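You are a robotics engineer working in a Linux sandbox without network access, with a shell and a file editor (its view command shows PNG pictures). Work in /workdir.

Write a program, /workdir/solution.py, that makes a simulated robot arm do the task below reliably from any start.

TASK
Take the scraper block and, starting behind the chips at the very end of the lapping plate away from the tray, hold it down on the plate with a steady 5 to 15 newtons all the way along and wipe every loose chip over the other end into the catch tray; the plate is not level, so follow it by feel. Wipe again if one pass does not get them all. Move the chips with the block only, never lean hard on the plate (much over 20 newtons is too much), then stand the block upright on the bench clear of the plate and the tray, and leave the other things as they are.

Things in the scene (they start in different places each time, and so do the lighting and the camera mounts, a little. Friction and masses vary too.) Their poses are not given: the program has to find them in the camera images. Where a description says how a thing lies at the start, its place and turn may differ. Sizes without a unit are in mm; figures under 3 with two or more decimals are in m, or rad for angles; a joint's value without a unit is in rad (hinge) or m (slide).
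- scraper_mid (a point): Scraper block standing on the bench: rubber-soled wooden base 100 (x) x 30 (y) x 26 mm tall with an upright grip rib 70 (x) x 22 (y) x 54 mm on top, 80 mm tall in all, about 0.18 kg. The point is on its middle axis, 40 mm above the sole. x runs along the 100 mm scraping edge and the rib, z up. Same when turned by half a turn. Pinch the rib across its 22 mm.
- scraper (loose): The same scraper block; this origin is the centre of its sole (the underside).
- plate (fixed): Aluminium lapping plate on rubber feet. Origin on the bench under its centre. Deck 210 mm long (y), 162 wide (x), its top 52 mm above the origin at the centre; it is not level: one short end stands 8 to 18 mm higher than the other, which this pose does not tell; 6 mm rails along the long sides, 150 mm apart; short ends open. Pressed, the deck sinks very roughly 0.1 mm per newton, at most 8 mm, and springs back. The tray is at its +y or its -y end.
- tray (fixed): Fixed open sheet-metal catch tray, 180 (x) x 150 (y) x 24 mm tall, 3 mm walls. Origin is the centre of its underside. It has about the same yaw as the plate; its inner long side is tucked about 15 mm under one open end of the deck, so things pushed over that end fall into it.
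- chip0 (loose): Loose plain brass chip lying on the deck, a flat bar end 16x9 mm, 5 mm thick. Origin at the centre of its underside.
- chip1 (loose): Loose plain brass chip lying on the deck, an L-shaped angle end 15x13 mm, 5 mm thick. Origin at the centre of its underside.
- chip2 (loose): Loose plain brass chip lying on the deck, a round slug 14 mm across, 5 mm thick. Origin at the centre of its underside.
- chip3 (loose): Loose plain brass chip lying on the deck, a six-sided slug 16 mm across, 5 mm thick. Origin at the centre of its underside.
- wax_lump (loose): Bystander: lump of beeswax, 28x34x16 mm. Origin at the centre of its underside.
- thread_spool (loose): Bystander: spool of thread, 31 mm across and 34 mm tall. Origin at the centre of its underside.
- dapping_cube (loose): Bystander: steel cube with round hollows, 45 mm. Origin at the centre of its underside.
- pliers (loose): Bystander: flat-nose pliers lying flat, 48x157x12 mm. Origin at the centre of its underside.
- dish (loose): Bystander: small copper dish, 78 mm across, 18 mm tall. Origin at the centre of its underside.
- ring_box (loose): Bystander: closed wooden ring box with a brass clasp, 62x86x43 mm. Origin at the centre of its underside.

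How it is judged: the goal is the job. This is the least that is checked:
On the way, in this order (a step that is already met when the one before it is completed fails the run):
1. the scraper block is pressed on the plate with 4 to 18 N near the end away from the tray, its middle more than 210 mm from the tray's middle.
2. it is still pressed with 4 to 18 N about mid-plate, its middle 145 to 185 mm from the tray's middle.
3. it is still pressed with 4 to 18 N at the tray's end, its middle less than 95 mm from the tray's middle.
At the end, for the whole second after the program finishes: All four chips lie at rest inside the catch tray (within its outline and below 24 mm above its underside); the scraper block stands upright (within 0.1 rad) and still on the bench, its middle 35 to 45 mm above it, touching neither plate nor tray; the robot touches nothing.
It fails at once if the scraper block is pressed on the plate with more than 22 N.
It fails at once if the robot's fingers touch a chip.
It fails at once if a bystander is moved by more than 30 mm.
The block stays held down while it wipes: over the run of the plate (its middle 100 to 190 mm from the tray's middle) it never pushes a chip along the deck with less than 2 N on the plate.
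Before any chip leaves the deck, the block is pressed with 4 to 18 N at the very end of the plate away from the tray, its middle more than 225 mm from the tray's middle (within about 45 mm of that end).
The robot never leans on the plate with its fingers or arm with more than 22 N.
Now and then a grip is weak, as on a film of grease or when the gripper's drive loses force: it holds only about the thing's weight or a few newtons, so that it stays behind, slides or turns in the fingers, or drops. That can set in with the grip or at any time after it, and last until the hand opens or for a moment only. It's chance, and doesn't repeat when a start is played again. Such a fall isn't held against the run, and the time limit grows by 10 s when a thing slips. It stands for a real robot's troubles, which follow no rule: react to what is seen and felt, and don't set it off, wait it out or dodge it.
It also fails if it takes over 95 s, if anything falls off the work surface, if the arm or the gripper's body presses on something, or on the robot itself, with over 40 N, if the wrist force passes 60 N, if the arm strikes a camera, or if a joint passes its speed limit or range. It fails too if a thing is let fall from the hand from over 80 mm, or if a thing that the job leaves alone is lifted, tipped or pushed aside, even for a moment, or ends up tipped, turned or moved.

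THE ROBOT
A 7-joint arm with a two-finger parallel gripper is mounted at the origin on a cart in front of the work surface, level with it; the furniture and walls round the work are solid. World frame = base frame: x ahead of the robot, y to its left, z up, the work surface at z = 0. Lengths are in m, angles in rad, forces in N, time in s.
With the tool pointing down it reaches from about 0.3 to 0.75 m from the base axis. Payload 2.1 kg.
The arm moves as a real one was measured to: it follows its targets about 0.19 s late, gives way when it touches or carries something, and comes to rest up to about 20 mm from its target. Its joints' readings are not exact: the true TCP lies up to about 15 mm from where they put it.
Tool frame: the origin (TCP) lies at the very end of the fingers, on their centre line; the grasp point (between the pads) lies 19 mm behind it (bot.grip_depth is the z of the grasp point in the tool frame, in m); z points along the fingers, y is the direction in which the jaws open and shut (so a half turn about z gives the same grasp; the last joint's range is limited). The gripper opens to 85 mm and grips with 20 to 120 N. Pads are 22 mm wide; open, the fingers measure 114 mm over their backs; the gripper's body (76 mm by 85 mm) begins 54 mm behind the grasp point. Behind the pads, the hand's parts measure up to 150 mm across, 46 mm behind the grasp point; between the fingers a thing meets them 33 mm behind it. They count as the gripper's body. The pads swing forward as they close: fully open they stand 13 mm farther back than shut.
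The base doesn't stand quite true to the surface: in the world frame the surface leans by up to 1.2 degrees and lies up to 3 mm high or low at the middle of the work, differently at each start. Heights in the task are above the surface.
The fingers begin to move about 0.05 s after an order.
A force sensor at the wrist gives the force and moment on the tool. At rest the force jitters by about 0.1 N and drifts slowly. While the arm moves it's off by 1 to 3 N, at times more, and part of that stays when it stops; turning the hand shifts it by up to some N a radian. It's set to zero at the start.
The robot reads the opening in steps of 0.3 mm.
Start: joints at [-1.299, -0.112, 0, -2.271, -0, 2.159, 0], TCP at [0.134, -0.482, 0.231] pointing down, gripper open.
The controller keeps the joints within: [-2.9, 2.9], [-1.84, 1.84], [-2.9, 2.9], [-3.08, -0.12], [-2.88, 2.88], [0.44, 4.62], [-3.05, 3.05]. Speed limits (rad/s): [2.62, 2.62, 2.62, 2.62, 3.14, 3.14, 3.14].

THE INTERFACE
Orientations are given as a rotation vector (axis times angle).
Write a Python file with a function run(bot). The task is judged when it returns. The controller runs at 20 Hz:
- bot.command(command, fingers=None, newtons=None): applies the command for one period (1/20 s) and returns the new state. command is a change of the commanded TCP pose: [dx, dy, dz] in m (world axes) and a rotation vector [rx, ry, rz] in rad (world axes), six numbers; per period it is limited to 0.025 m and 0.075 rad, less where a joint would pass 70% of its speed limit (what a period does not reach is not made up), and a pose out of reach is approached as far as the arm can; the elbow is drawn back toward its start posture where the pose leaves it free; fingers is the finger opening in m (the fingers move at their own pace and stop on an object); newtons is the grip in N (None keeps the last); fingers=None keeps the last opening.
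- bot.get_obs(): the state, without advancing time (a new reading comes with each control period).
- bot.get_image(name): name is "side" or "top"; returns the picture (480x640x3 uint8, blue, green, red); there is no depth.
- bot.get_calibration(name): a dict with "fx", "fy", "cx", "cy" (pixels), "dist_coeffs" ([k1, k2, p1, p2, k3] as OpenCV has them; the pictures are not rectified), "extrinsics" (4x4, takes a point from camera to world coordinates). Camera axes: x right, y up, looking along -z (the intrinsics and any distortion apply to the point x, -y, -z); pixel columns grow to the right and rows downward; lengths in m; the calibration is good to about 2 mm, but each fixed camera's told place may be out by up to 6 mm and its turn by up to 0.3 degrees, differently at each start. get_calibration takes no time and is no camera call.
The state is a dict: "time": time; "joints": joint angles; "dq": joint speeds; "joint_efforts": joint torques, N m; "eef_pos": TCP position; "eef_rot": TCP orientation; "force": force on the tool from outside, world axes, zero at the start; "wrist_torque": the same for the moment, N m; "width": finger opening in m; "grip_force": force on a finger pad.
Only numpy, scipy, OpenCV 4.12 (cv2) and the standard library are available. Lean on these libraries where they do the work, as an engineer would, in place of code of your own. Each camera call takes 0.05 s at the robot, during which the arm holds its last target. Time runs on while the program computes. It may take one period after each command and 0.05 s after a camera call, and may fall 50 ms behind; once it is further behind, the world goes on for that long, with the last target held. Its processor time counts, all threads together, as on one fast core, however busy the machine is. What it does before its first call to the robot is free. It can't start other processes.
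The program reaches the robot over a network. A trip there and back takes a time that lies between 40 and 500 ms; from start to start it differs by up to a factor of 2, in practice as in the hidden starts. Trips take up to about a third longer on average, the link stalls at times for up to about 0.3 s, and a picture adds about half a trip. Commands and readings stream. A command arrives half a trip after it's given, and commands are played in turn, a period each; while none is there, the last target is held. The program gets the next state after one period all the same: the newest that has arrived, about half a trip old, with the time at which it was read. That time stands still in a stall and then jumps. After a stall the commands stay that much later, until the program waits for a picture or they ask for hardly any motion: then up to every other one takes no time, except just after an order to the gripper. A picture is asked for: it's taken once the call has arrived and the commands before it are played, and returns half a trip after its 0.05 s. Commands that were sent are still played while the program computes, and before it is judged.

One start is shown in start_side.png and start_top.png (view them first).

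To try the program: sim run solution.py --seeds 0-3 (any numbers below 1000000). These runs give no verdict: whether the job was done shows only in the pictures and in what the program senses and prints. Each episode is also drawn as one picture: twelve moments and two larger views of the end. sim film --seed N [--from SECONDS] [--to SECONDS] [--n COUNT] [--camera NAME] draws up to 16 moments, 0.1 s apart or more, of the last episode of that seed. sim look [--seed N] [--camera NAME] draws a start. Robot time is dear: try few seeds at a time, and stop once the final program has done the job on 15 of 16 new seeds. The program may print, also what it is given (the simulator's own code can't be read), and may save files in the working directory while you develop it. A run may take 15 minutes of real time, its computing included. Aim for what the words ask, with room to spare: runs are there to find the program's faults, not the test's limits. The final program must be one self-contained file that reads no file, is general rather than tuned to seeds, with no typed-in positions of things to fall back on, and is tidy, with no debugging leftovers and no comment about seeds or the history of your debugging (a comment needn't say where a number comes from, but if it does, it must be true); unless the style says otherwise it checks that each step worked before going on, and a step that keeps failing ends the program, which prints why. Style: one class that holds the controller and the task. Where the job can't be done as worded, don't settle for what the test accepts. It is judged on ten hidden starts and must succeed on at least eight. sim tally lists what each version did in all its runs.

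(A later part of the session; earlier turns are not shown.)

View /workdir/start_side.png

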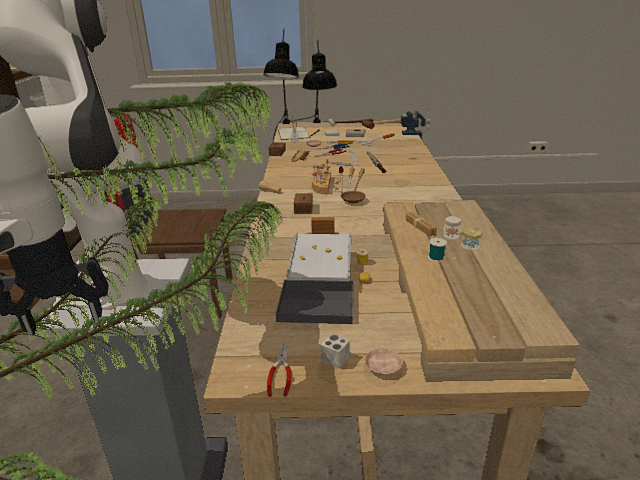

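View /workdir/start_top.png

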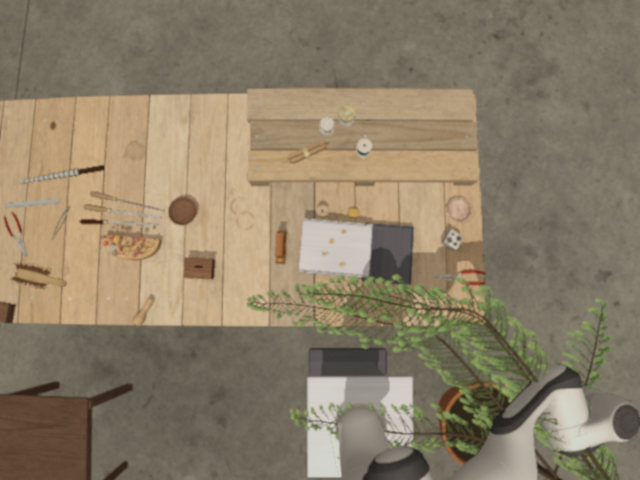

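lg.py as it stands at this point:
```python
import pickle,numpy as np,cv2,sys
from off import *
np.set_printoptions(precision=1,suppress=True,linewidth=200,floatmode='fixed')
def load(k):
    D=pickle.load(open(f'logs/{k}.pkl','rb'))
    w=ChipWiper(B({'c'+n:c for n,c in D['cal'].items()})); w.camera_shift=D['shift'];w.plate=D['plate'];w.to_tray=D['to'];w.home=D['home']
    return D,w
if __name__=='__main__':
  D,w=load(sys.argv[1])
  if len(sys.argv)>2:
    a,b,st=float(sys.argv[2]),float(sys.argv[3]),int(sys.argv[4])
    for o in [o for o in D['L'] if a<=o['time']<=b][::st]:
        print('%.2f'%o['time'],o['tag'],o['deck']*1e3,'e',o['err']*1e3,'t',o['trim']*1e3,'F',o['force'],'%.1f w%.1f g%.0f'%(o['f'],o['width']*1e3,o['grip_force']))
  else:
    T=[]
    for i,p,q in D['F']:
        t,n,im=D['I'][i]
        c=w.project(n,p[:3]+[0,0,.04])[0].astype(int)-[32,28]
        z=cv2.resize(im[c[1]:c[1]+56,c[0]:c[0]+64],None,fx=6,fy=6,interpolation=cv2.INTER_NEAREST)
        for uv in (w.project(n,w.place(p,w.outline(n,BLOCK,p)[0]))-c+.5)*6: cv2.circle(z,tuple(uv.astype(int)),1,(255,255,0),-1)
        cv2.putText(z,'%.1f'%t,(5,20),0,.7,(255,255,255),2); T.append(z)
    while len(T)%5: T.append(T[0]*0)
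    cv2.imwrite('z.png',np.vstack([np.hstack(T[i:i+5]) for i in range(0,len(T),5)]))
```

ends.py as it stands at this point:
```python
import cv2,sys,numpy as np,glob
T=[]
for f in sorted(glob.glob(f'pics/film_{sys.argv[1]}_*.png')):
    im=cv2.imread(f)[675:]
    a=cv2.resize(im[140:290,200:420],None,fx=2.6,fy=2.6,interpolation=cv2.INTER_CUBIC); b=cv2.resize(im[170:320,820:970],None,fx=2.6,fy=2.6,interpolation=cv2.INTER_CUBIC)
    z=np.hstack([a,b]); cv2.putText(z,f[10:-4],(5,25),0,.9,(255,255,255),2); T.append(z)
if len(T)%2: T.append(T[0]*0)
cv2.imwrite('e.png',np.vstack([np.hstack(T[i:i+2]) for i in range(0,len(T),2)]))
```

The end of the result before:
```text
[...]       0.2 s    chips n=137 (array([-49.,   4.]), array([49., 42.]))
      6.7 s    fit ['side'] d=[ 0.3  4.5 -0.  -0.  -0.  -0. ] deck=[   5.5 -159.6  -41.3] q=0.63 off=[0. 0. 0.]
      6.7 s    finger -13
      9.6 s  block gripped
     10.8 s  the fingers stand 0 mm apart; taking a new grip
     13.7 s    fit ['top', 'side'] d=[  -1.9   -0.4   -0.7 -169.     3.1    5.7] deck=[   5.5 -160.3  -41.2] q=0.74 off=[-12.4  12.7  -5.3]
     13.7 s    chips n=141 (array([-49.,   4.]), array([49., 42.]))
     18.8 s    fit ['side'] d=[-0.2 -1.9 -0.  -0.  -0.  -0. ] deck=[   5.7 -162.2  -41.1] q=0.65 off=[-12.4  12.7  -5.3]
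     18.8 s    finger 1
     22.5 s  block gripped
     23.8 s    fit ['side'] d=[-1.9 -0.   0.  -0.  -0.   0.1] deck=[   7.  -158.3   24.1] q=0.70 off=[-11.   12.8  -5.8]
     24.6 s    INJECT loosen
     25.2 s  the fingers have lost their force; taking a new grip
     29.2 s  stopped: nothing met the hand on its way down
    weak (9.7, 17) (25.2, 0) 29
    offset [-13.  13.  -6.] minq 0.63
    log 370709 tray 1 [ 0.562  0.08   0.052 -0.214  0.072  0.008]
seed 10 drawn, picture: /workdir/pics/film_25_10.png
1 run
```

```bash
cd /workdir; python3 lg.py 355362 10.6 13 3; echo; python3 lg.py 355362 31 42 5; echo; python3 lg.py 370709 9.3 11 2; echo; python3 lg.py 370709 24.2 29.5 3; sim film --seed 10 --from 24.3 --to 27 --n 8 --camera side; sim film --seed 9 --from 31 --to 42 --n 8 --camera side
```

View /workdir/pics/film_25_10.png

```text
10.62 grip/set_fingers [  11.3 -170.8  -60.9] e [-4.1 -2.6  4.0 -4.9  7.9  0.2] t [ 4.3  4.4  0.0  9.7  5.2 14.5] F [-0.2 -0.0 -0.4] -0.2 w27.0 g0
10.77 grip/set_fingers [  11.8 -170.4  -60.1] e [-4.7 -2.2  3.2 -4.7  8.7  0.5] t [ 4.3  4.4  0.0  9.7  5.2 14.5] F [ 0.1 -0.2 -0.6] 0.5 w21.1 g78
10.92 grip/set_fingers [  11.7 -170.2  -60.6] e [-4.6 -2.0  3.7 -4.1  8.1  0.3] t [ 4.3  4.4  0.0  9.7  5.2 14.5] F [-1.0 -1.7  0.1] 2.7 w21.1 g79
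11.07 lift/move [  11.7 -169.9  -64.2] e [-4.4 -1.9  6.7 -3.8  7.8  0.2] t [ 3.2  4.0  9.2  8.8  7.0 14.6] F [-0.3 -0.1 -0.6] -0.8 w21.8 g5
11.22 lift/move [  12.6 -169.9  -63.0] e [-4.9 -1.8 13.1 -3.5  8.9  0.1] t [ 2.3  3.6  9.2  8.0  8.7 14.6] F [-0.3 -0.8 -1.2] -0.8 w21.8 g4
11.37 lift/move [  13.4 -170.0  -58.2] e [-5.2 -1.4 19.3 -2.8  8.5  0.2] t [ 1.2  3.2  9.2  7.3 10.7 14.6] F [-0.1 -1.5 -1.0] -1.0 w21.8 g4
11.52 lift/move [  13.6 -170.4  -49.2] e [-4.7 -0.9 23.3 -1.3  6.7  0.3] t [ 0.1  2.9  9.2  6.8 12.3 14.7] F [ 0.1 -2.1 -0.5] -0.2 w21.8 g4
11.67 lift/move [  13.4 -171.5  -37.2] e [-3.9 -0.8 24.6 -0.6  4.8  0.7] t [-0.9  2.8  9.2  6.6 13.6 14.8] F [-1.8 -0.6 -4.1] -2.9 w20.5 g82
11.82 lift/move [  12.6 -173.8  -25.3] e [-2.4 -1.9 25.1 -1.2  2.8  0.3] t [-1.6  2.5  9.2  6.5 14.4 14.9] F [-0.6  0.2 -2.4] -2.6 w20.5 g82
11.97 lift/move [  12.2 -175.5  -12.7] e [-1.5 -2.4 22.5 -1.0  1.7  0.1] t [-2.0  2.1  9.2  6.3 14.9 14.9] F [-0.3  0.1 -1.3] -1.5 w20.5 g82
12.12 lift/move [  12.2 -176.3   -0.6] e [-1.3 -2.2 16.5 -0.9  1.8  0.1] t [-2.3  1.6  9.2  6.1 15.2 14.9] F [-0.6  1.3 -3.7] -3.1 w20.5 g82
12.27 lift/settle [  12.1 -176.4    9.0] e [-1.4 -1.7  8.3 -1.1  2.5  0.3] t [-2.6  1.1  9.2  5.9 15.7 15.0] F [ 0.1 -0.6 -2.0] -2.3 w20.5 g82
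12.42 lift/settle [  11.8 -176.2   13.9] e [-1.3 -1.1  3.4 -1.1  2.9  0.4] t [-2.9  0.8  9.2  5.6 16.3 15.0] F [-0.6  0.3 -1.9] -1.9 w20.5 g82
12.78 release/move [   4.2 -176.9   14.2] e [-0.6 -2.8  2.0 -1.5  1.4  0.5] t [-3.1  0.3  9.2  5.4 16.6 15.1] F [-0.2 -0.3 -2.2] -2.3 w20.5 g82
12.93 release/move [   4.2 -176.3   14.2] e [-0.2 -6.2  0.6 -3.2  1.4  0.5] t [-3.1  0.3  9.2  4.7 17.0 15.3] F [-0.3 -0.3 -2.0] -2.1 w20.5 g82

31.02 reach/settle [   5.7 -124.4   26.9] e [ 4.3  1.3 -1.8  1.2 -9.9 -9.5] t [  5.5   2.0   3.9  -9.5 -11.6 -12.4] F [-0.1  0.5 -0.1] 1.9 w74.1 g0
31.27 reach/move [   8.4 -123.6   27.9] e [ 1.4  1.8 -3.9  5.6 -1.3 -6.4] t [  6.7   2.5   3.0  -8.4 -13.9 -15.5] F [-0.6  0.2 -0.1] -0.1 w74.1 g0
31.52 reach/move [  10.0 -122.7   26.5] e [ -0.3   2.3 -14.3   9.2   4.4  -5.1] t [  6.9   3.3   2.5  -5.7 -13.5 -17.6] F [-0.6  0.1  0.5] 0.4 w74.1 g0
31.77 reach/move [  12.1 -122.0   15.5] e [ -2.1   1.9 -21.4  10.8   7.0  -4.7] t [  6.5   4.1   2.5  -2.0 -11.3 -19.4] F [-1.0  0.6  0.0] 0.0 w74.1 g0
32.02 reach/move [  13.6 -121.5   -3.4] e [ -3.1   1.0 -19.0  10.2   5.7  -3.7] t [  5.6   4.7   2.5   2.1  -8.8 -21.1] F [-0.1 -0.2 -0.3] -0.0 w74.1 g0
32.27 reach/move [  14.1 -121.6  -20.6] e [-3.1 -0.3 -9.0  6.6  2.6  0.6] t [  4.4   4.8   2.5   5.4  -7.1 -21.9] F [-0.6 -0.1  0.0] -0.2 w74.1 g0
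32.52 centre/move [  14.0 -122.0  -28.3] e [-2.7 -1.2 -2.0  3.8  0.6  5.2] t [  3.3   4.6   0.0   7.4  -6.5 -21.0] F [-0.7  0.2 -0.3] 0.2 w74.1 g0
32.77 centre/move [  14.6 -122.5  -29.5] e [ -1.2  -1.1 -13.5   1.8   1.3   8.7] t [  2.6   4.2   0.0   8.6  -6.3 -18.5] F [ 0.0 -0.3  0.1] 0.5 w55.9 g0
33.02 centre/settle [  15.6 -122.2  -38.7] e [-1.2 -1.3 -9.0  0.7  3.4 10.0] t [  2.3   3.8   0.0   9.0  -5.6 -14.9] F [-2.8 -0.6  9.5] 8.6 w55.9 g5
33.27 centre/set_fingers [  16.6 -113.3  -36.2] e [ -3.7   7.5 -10.9  10.0   4.5  20.2] t [  2.3   3.8   0.0   9.0  -5.6 -14.6] F [ -6.8 -10.1  15.2] 11.2 w36.7 g8
33.52 centre/set_fingers [  17.8 -118.2  -33.6] e [ -4.1   2.7 -13.8  -0.6   9.5  25.6] t [ 2.3  3.8  0.0  9.1 -5.6 -9.5] F [-1.0  1.6  5.1] 2.7 w33.8 g3
33.77 centre/move [  17.3 -127.6  -37.9] e [ -1.9  -7.8 -10.1  -4.5  15.6  12.1] t [ 2.0  2.7 -1.6  8.5 -3.3 -5.7] F [-1.6  1.1  8.4] 4.1 w55.9 g4
34.02 centre/move [  17.4 -127.5  -37.9] e [ -1.1 -13.3 -10.1  -5.0  15.3  13.2] t [ 1.5  2.0 -5.4  6.7  2.5 -1.1] F [-1.9  2.6  7.8] 3.8 w55.9 g4
34.27 centre/settle [  17.3 -127.5  -38.0] e [ -1.0 -13.6 -10.0  -8.2  13.5  12.8] t [ 1.1  2.0 -9.2  4.4  8.0  4.1] F [-2.0  3.6  8.7] 4.6 w55.9 g4
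34.52 centre/set_fingers [  17.2 -125.8  -38.4] e [ -1.2 -12.0  -9.5  -7.3  12.1   9.6] t [  1.0  -0.0 -10.7   3.2  10.2   6.0] F [-3.2 -3.7 13.6] 3.0 w51.5 g7
34.77 centre/set_fingers [  18.0 -112.5  -34.4] e [ -4.2   1.2 -12.6   2.7   6.4  17.5] t [  1.0  -0.0 -10.7   3.2  10.3   6.8] F [-4.3 -1.0 13.6] 6.1 w21.8 g31
35.22 grip/set_fingers [  21.7 -114.4  -34.5] e [ -3.4  -1.1 -12.5  -0.6   5.9  14.2] t [  1.0  -0.0 -10.7   3.2  10.3   8.6] F [-2.9 -3.1 13.8] 5.5 w27.0 g7
35.47 grip/move [  21.7 -114.2  -34.6] e [ -5.0  -1.7 -12.4  -1.4   5.6   5.4] t [  0.0  -0.3 -10.7   2.9  11.5  10.8] F [-3.1 -0.9 14.3] -0.0 w27.0 g7
35.72 grip/move [  21.6 -114.2  -34.6] e [ -8.3  -3.4 -12.4  -3.9   5.1  -6.7] t [ -0.4  -1.4 -10.7   1.7  13.6  11.0] F [-2.7 -0.4 14.7] 0.3 w27.0 g7
35.97 grip/feel_down [  21.6 -114.1  -34.7] e [ -8.2  -3.3 -13.1  -3.8   4.9  -6.6] t [ -1.6  -2.6 -10.7   0.3  15.4  10.0] F [-2.3  0.2 14.7] 0.5 w27.0 g7
36.22 grip/feel_down [  21.3 -114.0  -34.9] e [ -8.0  -3.2 -16.9  -3.7   4.6  -6.7] t [ -4.7  -3.8 -10.7  -1.1  17.3   7.5] F [-1.2  1.1 15.5] 1.2 w27.0 g8
36.45 work/grip [  21.3 -114.1  -35.5] e [-7.9 -3.3  4.7 -4.4  6.1 -6.8] t [ -7.7  -5.1 -10.7  -2.6  19.2   5.0] F [-1.3  0.5 18.3] 3.8 w27.0 g9
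36.72 grip/wait [  20.7 -114.1  -32.3] e [-7.4 -3.0  3.9 -5.8 10.0 -6.7] t [ -8.9  -5.5 -10.7  -3.4  20.4   4.0] F [2.9 1.8 4.5] -9.0 w27.0 g2
36.97 grip/wait [  20.3 -113.9  -32.6] e [-7.1 -2.7  4.2 -5.4  9.4 -6.7] t [-11.6  -6.6 -10.7  -5.5  24.0   1.5] F [3.4 2.7 5.2] -9.1 w27.0 g3
37.22 grip/set_fingers [  20.4 -113.9  -32.6] e [-7.1 -2.7  4.2 -4.9  9.7 -6.9] t [-11.6  -6.6 -10.7  -5.5  24.0   1.5] F [3.4 0.5 5.5] -9.0 w26.5 g3
37.47 lift/move [  20.2 -110.7  -58.8] e [-6.7 -1.2  4.2 -5.1  8.9 -2.6] t [-12.1  -6.7   8.3  -5.8  24.6   1.3] F [5.0 2.6 3.8] -10.4 w20.5 g80
37.72 lift/move [  20.3 -110.7  -58.6] e [-5.9 -1.1 14.0 -4.5  8.1 -2.3] t [-14.4  -7.1   9.2  -7.6  27.8   0.4] F [4.9 2.5 2.2] -11.2 w20.5 g80
37.97 lift/move [  11.4 -110.8  -54.7] e [ 4.5  0.8 29.2  3.5 -9.8 -3.8] t [-15.3  -7.3   9.2  -8.3  28.5  -0.4] F [-0.1  1.4 -2.3] -16.8 w20.5 g78
38.22 lift/move [   8.1 -111.3  -41.2] e [  9.3   2.1  37.4   7.8 -17.0  -3.7] t [-12.5  -6.7   9.2  -6.1  23.1  -1.9] F [ 0.3  2.4 -2.6] -17.1 w20.5 g78
38.46 lift/move [   7.1 -111.2  -34.9] e [ 11.7   3.0  49.0   9.3 -20.1  -1.9] t [-8.5 -5.7  9.2 -2.8 16.1 -2.9] F [  1.0   2.4 -16.4] -30.5 w20.3 g79
38.72 lift/move [   7.3 -111.1  -33.6] e [ 12.0   3.2  55.2   8.9 -20.9   0.1] t [-4.0 -4.6  9.2  0.7  8.5 -3.3] F [  0.8   2.4 -25.3] -38.5 w20.3 g79
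38.97 lift/settle [   7.1 -111.1  -33.0] e [ 12.2   3.3  54.5   8.7 -23.5   1.8] t [ 0.5 -3.3 13.3  4.0  0.4 -3.1] F [  1.2   2.8 -31.3] -44.5 w20.3 g79
39.22 lift/settle [   7.3 -111.1  -32.8] e [ 12.0   3.2  54.4   8.1 -23.4   2.7] t [ 5.1 -2.1 30.0  7.1 -8.5 -2.2] F [  0.4   2.9 -33.4] -47.3 w20.3 g79
39.47 lift/settle [   7.5 -111.0  -31.9] e [ 11.8   3.4  53.5   9.8 -27.5   3.6] t [  9.5  -0.8  30.0  10.3 -17.6  -1.0] F [ -0.2   2.9 -43.0] -56.7 w20.3 g79
39.72 lift/settle [   7.8 -111.0  -31.9] e [ 11.5   3.4  53.5  10.8 -30.4   4.2] t [ 13.9   0.4  30.0  14.2 -28.5   0.5] F [ -2.3   2.2 -41.6] -55.9 w20.3 g80
39.97 lift/settle [   8.1 -111.0  -31.9] e [ 11.2   3.3  53.5  10.7 -30.2   4.5] t [ 18.2   1.7  30.0  18.2 -39.9   2.1] F [ -3.9   1.8 -41.0] -55.4 w20.3 g80
40.21 lift/settle [   8.3 -111.0  -31.9] e [ 11.0   3.3  53.5  10.6 -30.1   4.6] t [ 22.3   2.9  30.0  22.2 -51.3   3.8] F [ -5.2   1.4 -40.6] -54.9 w20.3 g80
40.47 lift/settle [   8.6 -111.0  -32.0] e [ 10.7   3.2  53.6  10.4 -29.8   4.6] t [ 26.4   4.2  30.0  26.2 -60.0   5.5] F [ -6.3   0.8 -39.8] -54.3 w20.3 g80
40.72 lift/settle [   9.0 -111.1  -32.0] e [ 10.3   3.1  53.6  10.3 -29.4   4.7] t [ 30.0   5.3  30.0  30.1 -60.0   7.3] F [ -7.5   0.5 -39.7] -54.2 w20.3 g80
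40.96 lift/settle [  10.9 -111.4  -31.9] e [  8.5   2.4  53.6   9.5 -27.6   5.0] t [ 30.0   6.4  30.0  33.8 -60.0   9.1] F [ -8.0   0.0 -39.0] -53.6 w20.3 g80
41.22 lift/settle [  13.7 -112.1  -31.9] e [  5.9   1.4  53.5   7.6 -25.1   6.3] t [ 30.0   7.1  30.0  37.1 -60.0  11.2] F [ -7.6   0.0 -38.7] -52.9 w20.3 g80

9.32 grip/set_fingers [  10.3 -158.7  -36.2] e [-4.9  0.5  4.4  1.4 10.9  1.7] t [ 4.6  0.6 -1.1  8.5  7.4 12.6] F [-0.0 -0.5 -0.5] -1.4 w27.0 g0
9.42 grip/set_fingers [  10.4 -158.7  -36.2] e [-4.9  0.5  4.4  1.4 10.9  1.2] t [ 4.6  0.6 -1.1  8.5  7.4 12.6] F [-0.3 -1.1  0.2] -1.2 w22.4 g1
9.52 grip/set_fingers [  10.3 -158.8  -36.0] e [-4.8  0.6  4.2  1.3 10.1  0.9] t [ 4.6  0.6 -1.1  8.5  7.4 12.6] F [-0.3 -0.3 -1.1] -2.5 w21.1 g78
9.62 grip/set_fingers [  10.2 -158.8  -36.0] e [-4.8  0.6  4.2  1.3 10.0  0.9] t [ 4.6  0.6 -1.1  8.5  7.4 12.6] F [-0.6 -0.2 -0.1] -0.7 w21.1 g78
9.72 lift/move [  10.2 -159.2  -41.3] e [-4.6  0.6  5.8  1.2  9.6  0.6] t [ 3.9  0.7  8.8  8.7  8.9 12.7] F [ 0.3 -0.2 -1.3] -1.7 w21.8 g17
9.82 lift/move [  10.1 -159.2  -41.2] e [-4.2  0.5 10.1  1.0  7.9  0.6] t [ 3.2  0.8  8.8  8.9 10.2 12.8] F [-0.5 -0.4 -1.4] -2.5 w21.8 g12
9.92 lift/move [  10.1 -159.1  -39.9] e [-3.6  0.5 15.3  0.2  3.1  0.5] t [ 2.7  0.9  8.8  9.0 11.1 12.9] F [-0.1 -0.4 -1.6] -2.6 w21.8 g12
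10.02 lift/move [  10.4 -158.9  -36.8] e [-3.4  0.5 20.1 -0.2 -0.2  0.5] t [ 2.2  0.9  8.8  9.0 11.4 13.0] F [-1.0  0.2 -2.2] -3.1 w21.8 g12
10.12 lift/move [  10.9 -158.6  -31.7] e [-3.2  0.6 23.8 -0.2 -2.3  0.5] t [ 1.7  1.0  8.8  8.9 11.1 13.0] F [-0.6 -0.4 -1.4] -2.7 w21.8 g12
10.22 lift/move [  11.4 -158.1  -24.6] e [-3.1  0.7 25.6  0.0 -3.5  0.6] t [ 1.3  1.1  8.8  8.9 10.6 13.1] F [-0.7 -0.3 -1.6] -2.3 w21.8 g10
10.32 lift/move [  12.2 -157.5  -15.8] e [-3.3  0.7 25.2  0.6 -3.2  0.5] t [ 0.9  1.2  8.8  8.9 10.0 13.2] F [-0.8 -0.8 -0.8] -1.8 w21.8 g7
10.42 lift/move [  12.9 -156.8   -6.0] e [-3.4  0.9 22.8  1.3 -2.0  0.6] t [ 0.4  1.3  8.8  9.0  9.5 13.3] F [ 1.1 -1.1 -1.7] -2.7 w21.8 g10
10.52 lift/move [  13.1 -156.3    3.4] e [-3.3  1.0 18.8  2.0 -0.7  0.7] t [-0.1  1.4  8.8  9.2  9.2 13.4] F [ 0.4 -1.6 -1.2] -2.6 w21.6 g11
10.62 lift/move [  13.2 -155.8   11.9] e [-3.3  1.2 13.4  2.7  0.9  0.8] t [-0.6  1.6  8.8  9.5  9.1 13.5] F [ 0.2 -0.8 -0.8] -2.4 w15.6 g0
10.72 lift/settle [  13.5 -155.2   19.4] e [-3.6  1.1  6.3  3.2  3.8  0.8] t [-1.1  1.7  8.8 10.0  9.3 13.6] F [-0.4 -0.7 -0.3] -1.6 w0.5 g0
10.82 lift/settle [  13.5 -154.6   24.9] e [-3.7  1.0  0.8  3.4  5.7  0.7] t [-1.6  1.9  8.8 10.5 10.0 13.7] F [-0.4 -0.8  0.8] -0.3 w0.0 g0
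10.92 run/set_fingers [  13.5 -154.2   27.6] e [-3.7  0.8 -1.9  3.3  6.4  0.6] t [-1.6  1.9  8.8 10.5 10.0 13.7] F [-0.1  0.0  0.2] -1.0 w0.0 g0

24.23 carry/move [   5.9 -158.0   24.9] e [ 0.8  8.1  1.0 12.3  1.5 -4.1] t [ -1.7   3.1   9.6   7.6   8.1 -16.5] F [-0.0 -0.3 -2.0] -0.9 w21.1 g78
24.38 carry/move [   5.5 -155.3   24.6] e [  2.2  18.9   1.3  22.5  -1.3 -10.4] t [ -1.2   3.1   9.9   7.6   8.0 -17.0] F [ 0.2 -1.1 -1.7] -0.5 w21.1 g78
24.52 carry/move [   5.0 -147.0   24.1] e [  2.9  26.4   1.5  28.7  -3.1 -17.6] t [ -1.2   3.1  10.1   7.6   7.6 -17.0] F [ 0.0 -1.6 -1.4] -0.5 w21.1 g78
24.68 carry/move [   4.0 -133.5   23.2] e [  2.8  27.4   1.6  29.4  -4.3 -20.7] t [ -1.2   3.1  10.1   7.6   7.6 -17.0] F [ 0.6 -1.0 -1.3] 0.0 w21.1 g78
24.82 carry/move [   2.8 -117.1   23.0] e [  1.7  21.1   0.6  23.7  -3.3 -18.5] t [ -1.2   3.1  10.1   7.6   7.6 -17.0] F [-0.0 -1.4 -0.5] 1.1 w23.4 g0
24.98 land/settle [   1.8 -103.3   23.8] e [ -0.0   9.6  -1.1  12.1  -0.2 -12.0] t [ -1.2   3.1  10.1   7.6   7.0 -17.0] F [0.4 0.2 0.3] 1.4 w23.4 g0
25.12 land/settle [  1.1 -96.2  24.0] e [-0.8  2.5 -1.8  5.2  0.9 -7.8] t [ -1.3   3.1   9.8   8.1   7.1 -18.4] F [ 0.3  0.1 -0.7] 0.3 w23.4 g0
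25.27 release/move [  1.0 -95.3  24.0] e [-0.8  2.0 -1.8  3.6  1.0 -5.7] t [ -1.5   3.4   9.5   9.1   7.3 -20.0] F [ 0.0 -0.3 -0.3] 1.0 w23.4 g0
25.43 release/move [  1.0 -95.1  24.0] e [ 0.3  5.0 -1.0  2.2  1.1 -3.8] t [ -1.5   3.9   9.5   9.8   7.5 -21.2] F [ 0.2 -0.5 -0.1] 0.9 w23.4 g0
25.57 release/move [  0.9 -94.5  23.9] e [ 1.5  7.7 -0.1  1.7  0.9 -1.5] t [ -1.2   3.9   9.5  10.2   7.8 -21.9] F [ 0.1 -0.8 -0.4] 1.0 w18.7 g0
25.73 release/wait [  0.6 -91.5  23.9] e [ 1.3  5.1 -0.2  1.5  0.9 -0.1] t [ -0.9   3.9   9.5  10.6   7.9 -22.1] F [-0.7 -0.7  0.1] 1.1 w0.3 g0
25.88 release/feel_down [  0.9 -88.4  24.2] e [ 0.4  2.2 -1.6  1.4  1.9 -0.1] t [ -0.6   4.1   0.0  10.9   8.2 -22.1] F [ 0.2 -0.3 -0.3] -0.1 w0.0 g0
26.02 release/feel_down [  1.1 -87.7  24.4] e [ 0.1  1.5 -4.2  0.8  2.4  0.3] t [ -0.6   4.5   0.0  11.2   8.7 -22.1] F [ 0.2 -0.3  0.3] 0.2 w0.0 g0
26.18 release/feel_down [  0.2 -87.7  22.5] e [ 0.9  1.2 -4.7 -0.3 -0.9  1.2] t [ -0.5   4.8   0.0  11.3   9.1 -21.9] F [-0.1 -0.9  0.1] 0.1 w0.0 g0
26.32 release/feel_down [ -1.1 -87.8  19.7] e [ 2.2  0.8 -4.3 -1.3 -5.9  1.5] t [ -0.2   5.1   0.0  11.2   8.5 -21.6] F [-0.1 -0.9  0.1] -0.0 w0.0 g0
26.48 release/feel_down [ -2.4 -87.7  17.1] e [  3.4   0.2  -4.1  -2.1 -10.6   1.1] t [  0.3   5.2   0.0  10.8   6.8 -21.3] F [-0.2 -0.7 -0.1] 0.1 w0.0 g0
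26.62 release/feel_down [ -3.4 -87.5  14.9] e [  4.3  -0.3  -4.4  -2.6 -14.1   0.6] t [  1.2   5.2   0.0  10.3   4.1 -21.1] F [ 0.2 -0.3 -0.2] -0.3 w0.0 g0
26.77 release/feel_down [ -3.1 -87.4  12.9] e [  4.0  -0.5  -4.8  -2.6 -13.7   0.6] t [  2.1   5.2   0.0   9.7   0.9 -21.0] F [ 0.1 -0.7  0.3] 0.2 w0.0 g0
26.93 release/feel_down [ -2.0 -87.3  10.6] e [  2.9  -0.6  -4.9  -2.1 -11.0   0.7] t [  3.0   5.0   0.0   9.2  -2.0 -20.9] F [-0.2 -0.6 -0.0] -0.2 w0.0 g0
27.07 release/feel_down [ -0.9 -87.2   8.1] e [ 1.8 -0.6 -4.8 -1.7 -8.2  1.1] t [  3.5   4.9   0.0   8.7  -4.2 -20.7] F [ 0.1 -0.5 -0.1] 0.0 w0.0 g0
27.23 release/feel_down [  0.0 -87.2   5.6] e [ 0.8 -0.6 -4.7 -1.3 -5.8  1.5] t [  3.9   4.7   0.0   8.4  -5.9 -20.4] F [0.3 0.2 0.4] 0.3 w0.0 g0
27.38 release/feel_down [  0.8 -87.3   3.3] e [ 0.1 -0.5 -4.8 -1.0 -3.9  2.0] t [  4.0   4.6   0.0   8.1  -7.1 -20.0] F [-0.2 -0.2 -0.1] 0.0 w0.0 g0
27.52 release/feel_down [  1.4 -87.4   1.0] e [-0.5 -0.5 -4.8 -0.8 -2.6  2.5] t [  4.0   4.5   0.0   7.9  -7.8 -19.6] F [-0.3 -0.2  0.4] 0.3 w0.0 g0
27.68 release/feel_down [  1.9 -87.5  -1.4] e [-1.0 -0.4 -4.9 -0.6 -1.7  2.9] t [  3.8   4.4   0.0   7.7  -8.4 -19.0] F [-0.0 -0.3  0.2] 0.1 w0.0 g0
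27.82 release/feel_down [  2.2 -87.7  -3.7] e [-1.3 -0.3 -5.0 -0.4 -1.1  3.2] t [  3.6   4.3   0.0   7.6  -8.7 -18.3] F [-0.0 -0.2  0.2] 0.1 w0.0 g0
27.98 release/feel_down [  2.5 -87.9  -6.0] e [-1.5 -0.2 -5.0 -0.3 -0.8  3.8] t [  3.3   4.3   0.0   7.5  -8.9 -17.5] F [ 0.0 -0.4 -0.4] -0.4 w0.0 g0
28.12 release/feel_down [  2.6 -88.0  -8.4] e [-1.6 -0.2 -5.1 -0.2 -0.7  4.1] t [  2.9   4.2   0.0   7.5  -9.1 -16.7] F [ 0.2 -0.6 -0.1] -0.1 w0.0 g0
28.27 release/feel_down [  2.7 -88.3 -10.7] e [-1.7 -0.2 -5.1 -0.1 -0.6  4.6] t [  2.5   4.2   0.0   7.5  -9.3 -15.7] F [ 0.1 -0.2  0.2] 0.3 w0.0 g0
28.43 release/feel_down [  2.6 -88.3 -13.0] e [-1.6 -0.3 -5.2 -0.1 -0.3  5.0] t [  2.2   4.1   0.0   7.5  -9.4 -14.6] F [ 0.1 -0.2  0.1] -0.0 w-0.0 g0
28.57 release/feel_down [  2.5 -88.3 -15.1] e [-1.5 -0.5 -5.5  0.0  0.2  5.1] t [  1.8   4.0   0.0   7.4  -9.4 -13.5] F [0.3 0.1 0.3] 0.3 w-0.0 g0
28.73 release/feel_down [  2.3 -88.3 -17.2] e [-1.3 -0.7 -5.8  0.2  0.7  5.4] t [  1.5   3.9   0.0   7.5  -9.3 -12.3] F [0.1 0.1 0.5] 0.3 w-0.0 g0
28.88 release/feel_down [  2.1 -88.4 -19.3] e [-1.1 -0.8 -6.1  0.3  0.9  5.7] t [  1.2   3.7   0.0   7.5  -9.1 -11.1] F [0.5 0.3 0.5] 0.7 w-0.0 g0
29.02 release/feel_down [  1.9 -88.7 -21.6] e [-0.8 -0.7 -6.2  0.5  0.7  6.1] t [ 1.0  3.6  0.0  7.6 -8.9 -9.8] F [ 0.7  0.2 -0.1] 0.4 w-0.0 g0
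29.18 release/feel_down [  1.7 -89.0 -24.0] e [-0.6 -0.6 -6.2  0.7  0.5  6.5] t [ 0.8  3.4  0.0  7.7 -8.8 -8.4] F [0.2 0.1 0.5] 0.2 w-0.0 g0
picture: /workdir/pics/part_0_10.png
picture: /workdir/pics/part_1_9.png
```

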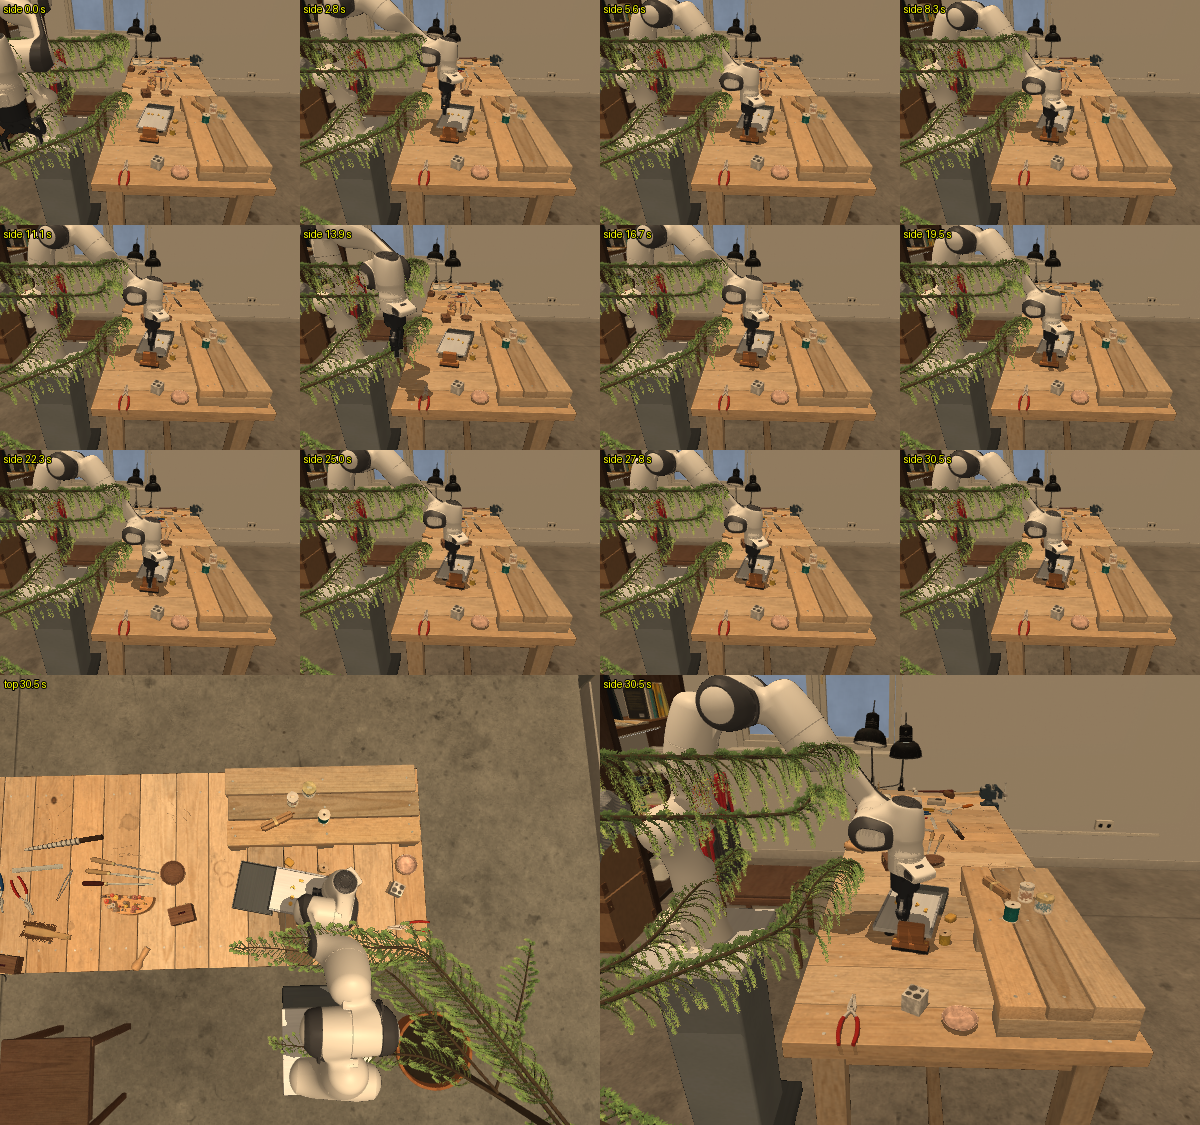

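View /workdir/pics/part_0_10.png

```bash
cd /workdir; python3 ends.py 25; cp e.png e1.png; python3 lg.py 355362
```

View /workdir/e1.png

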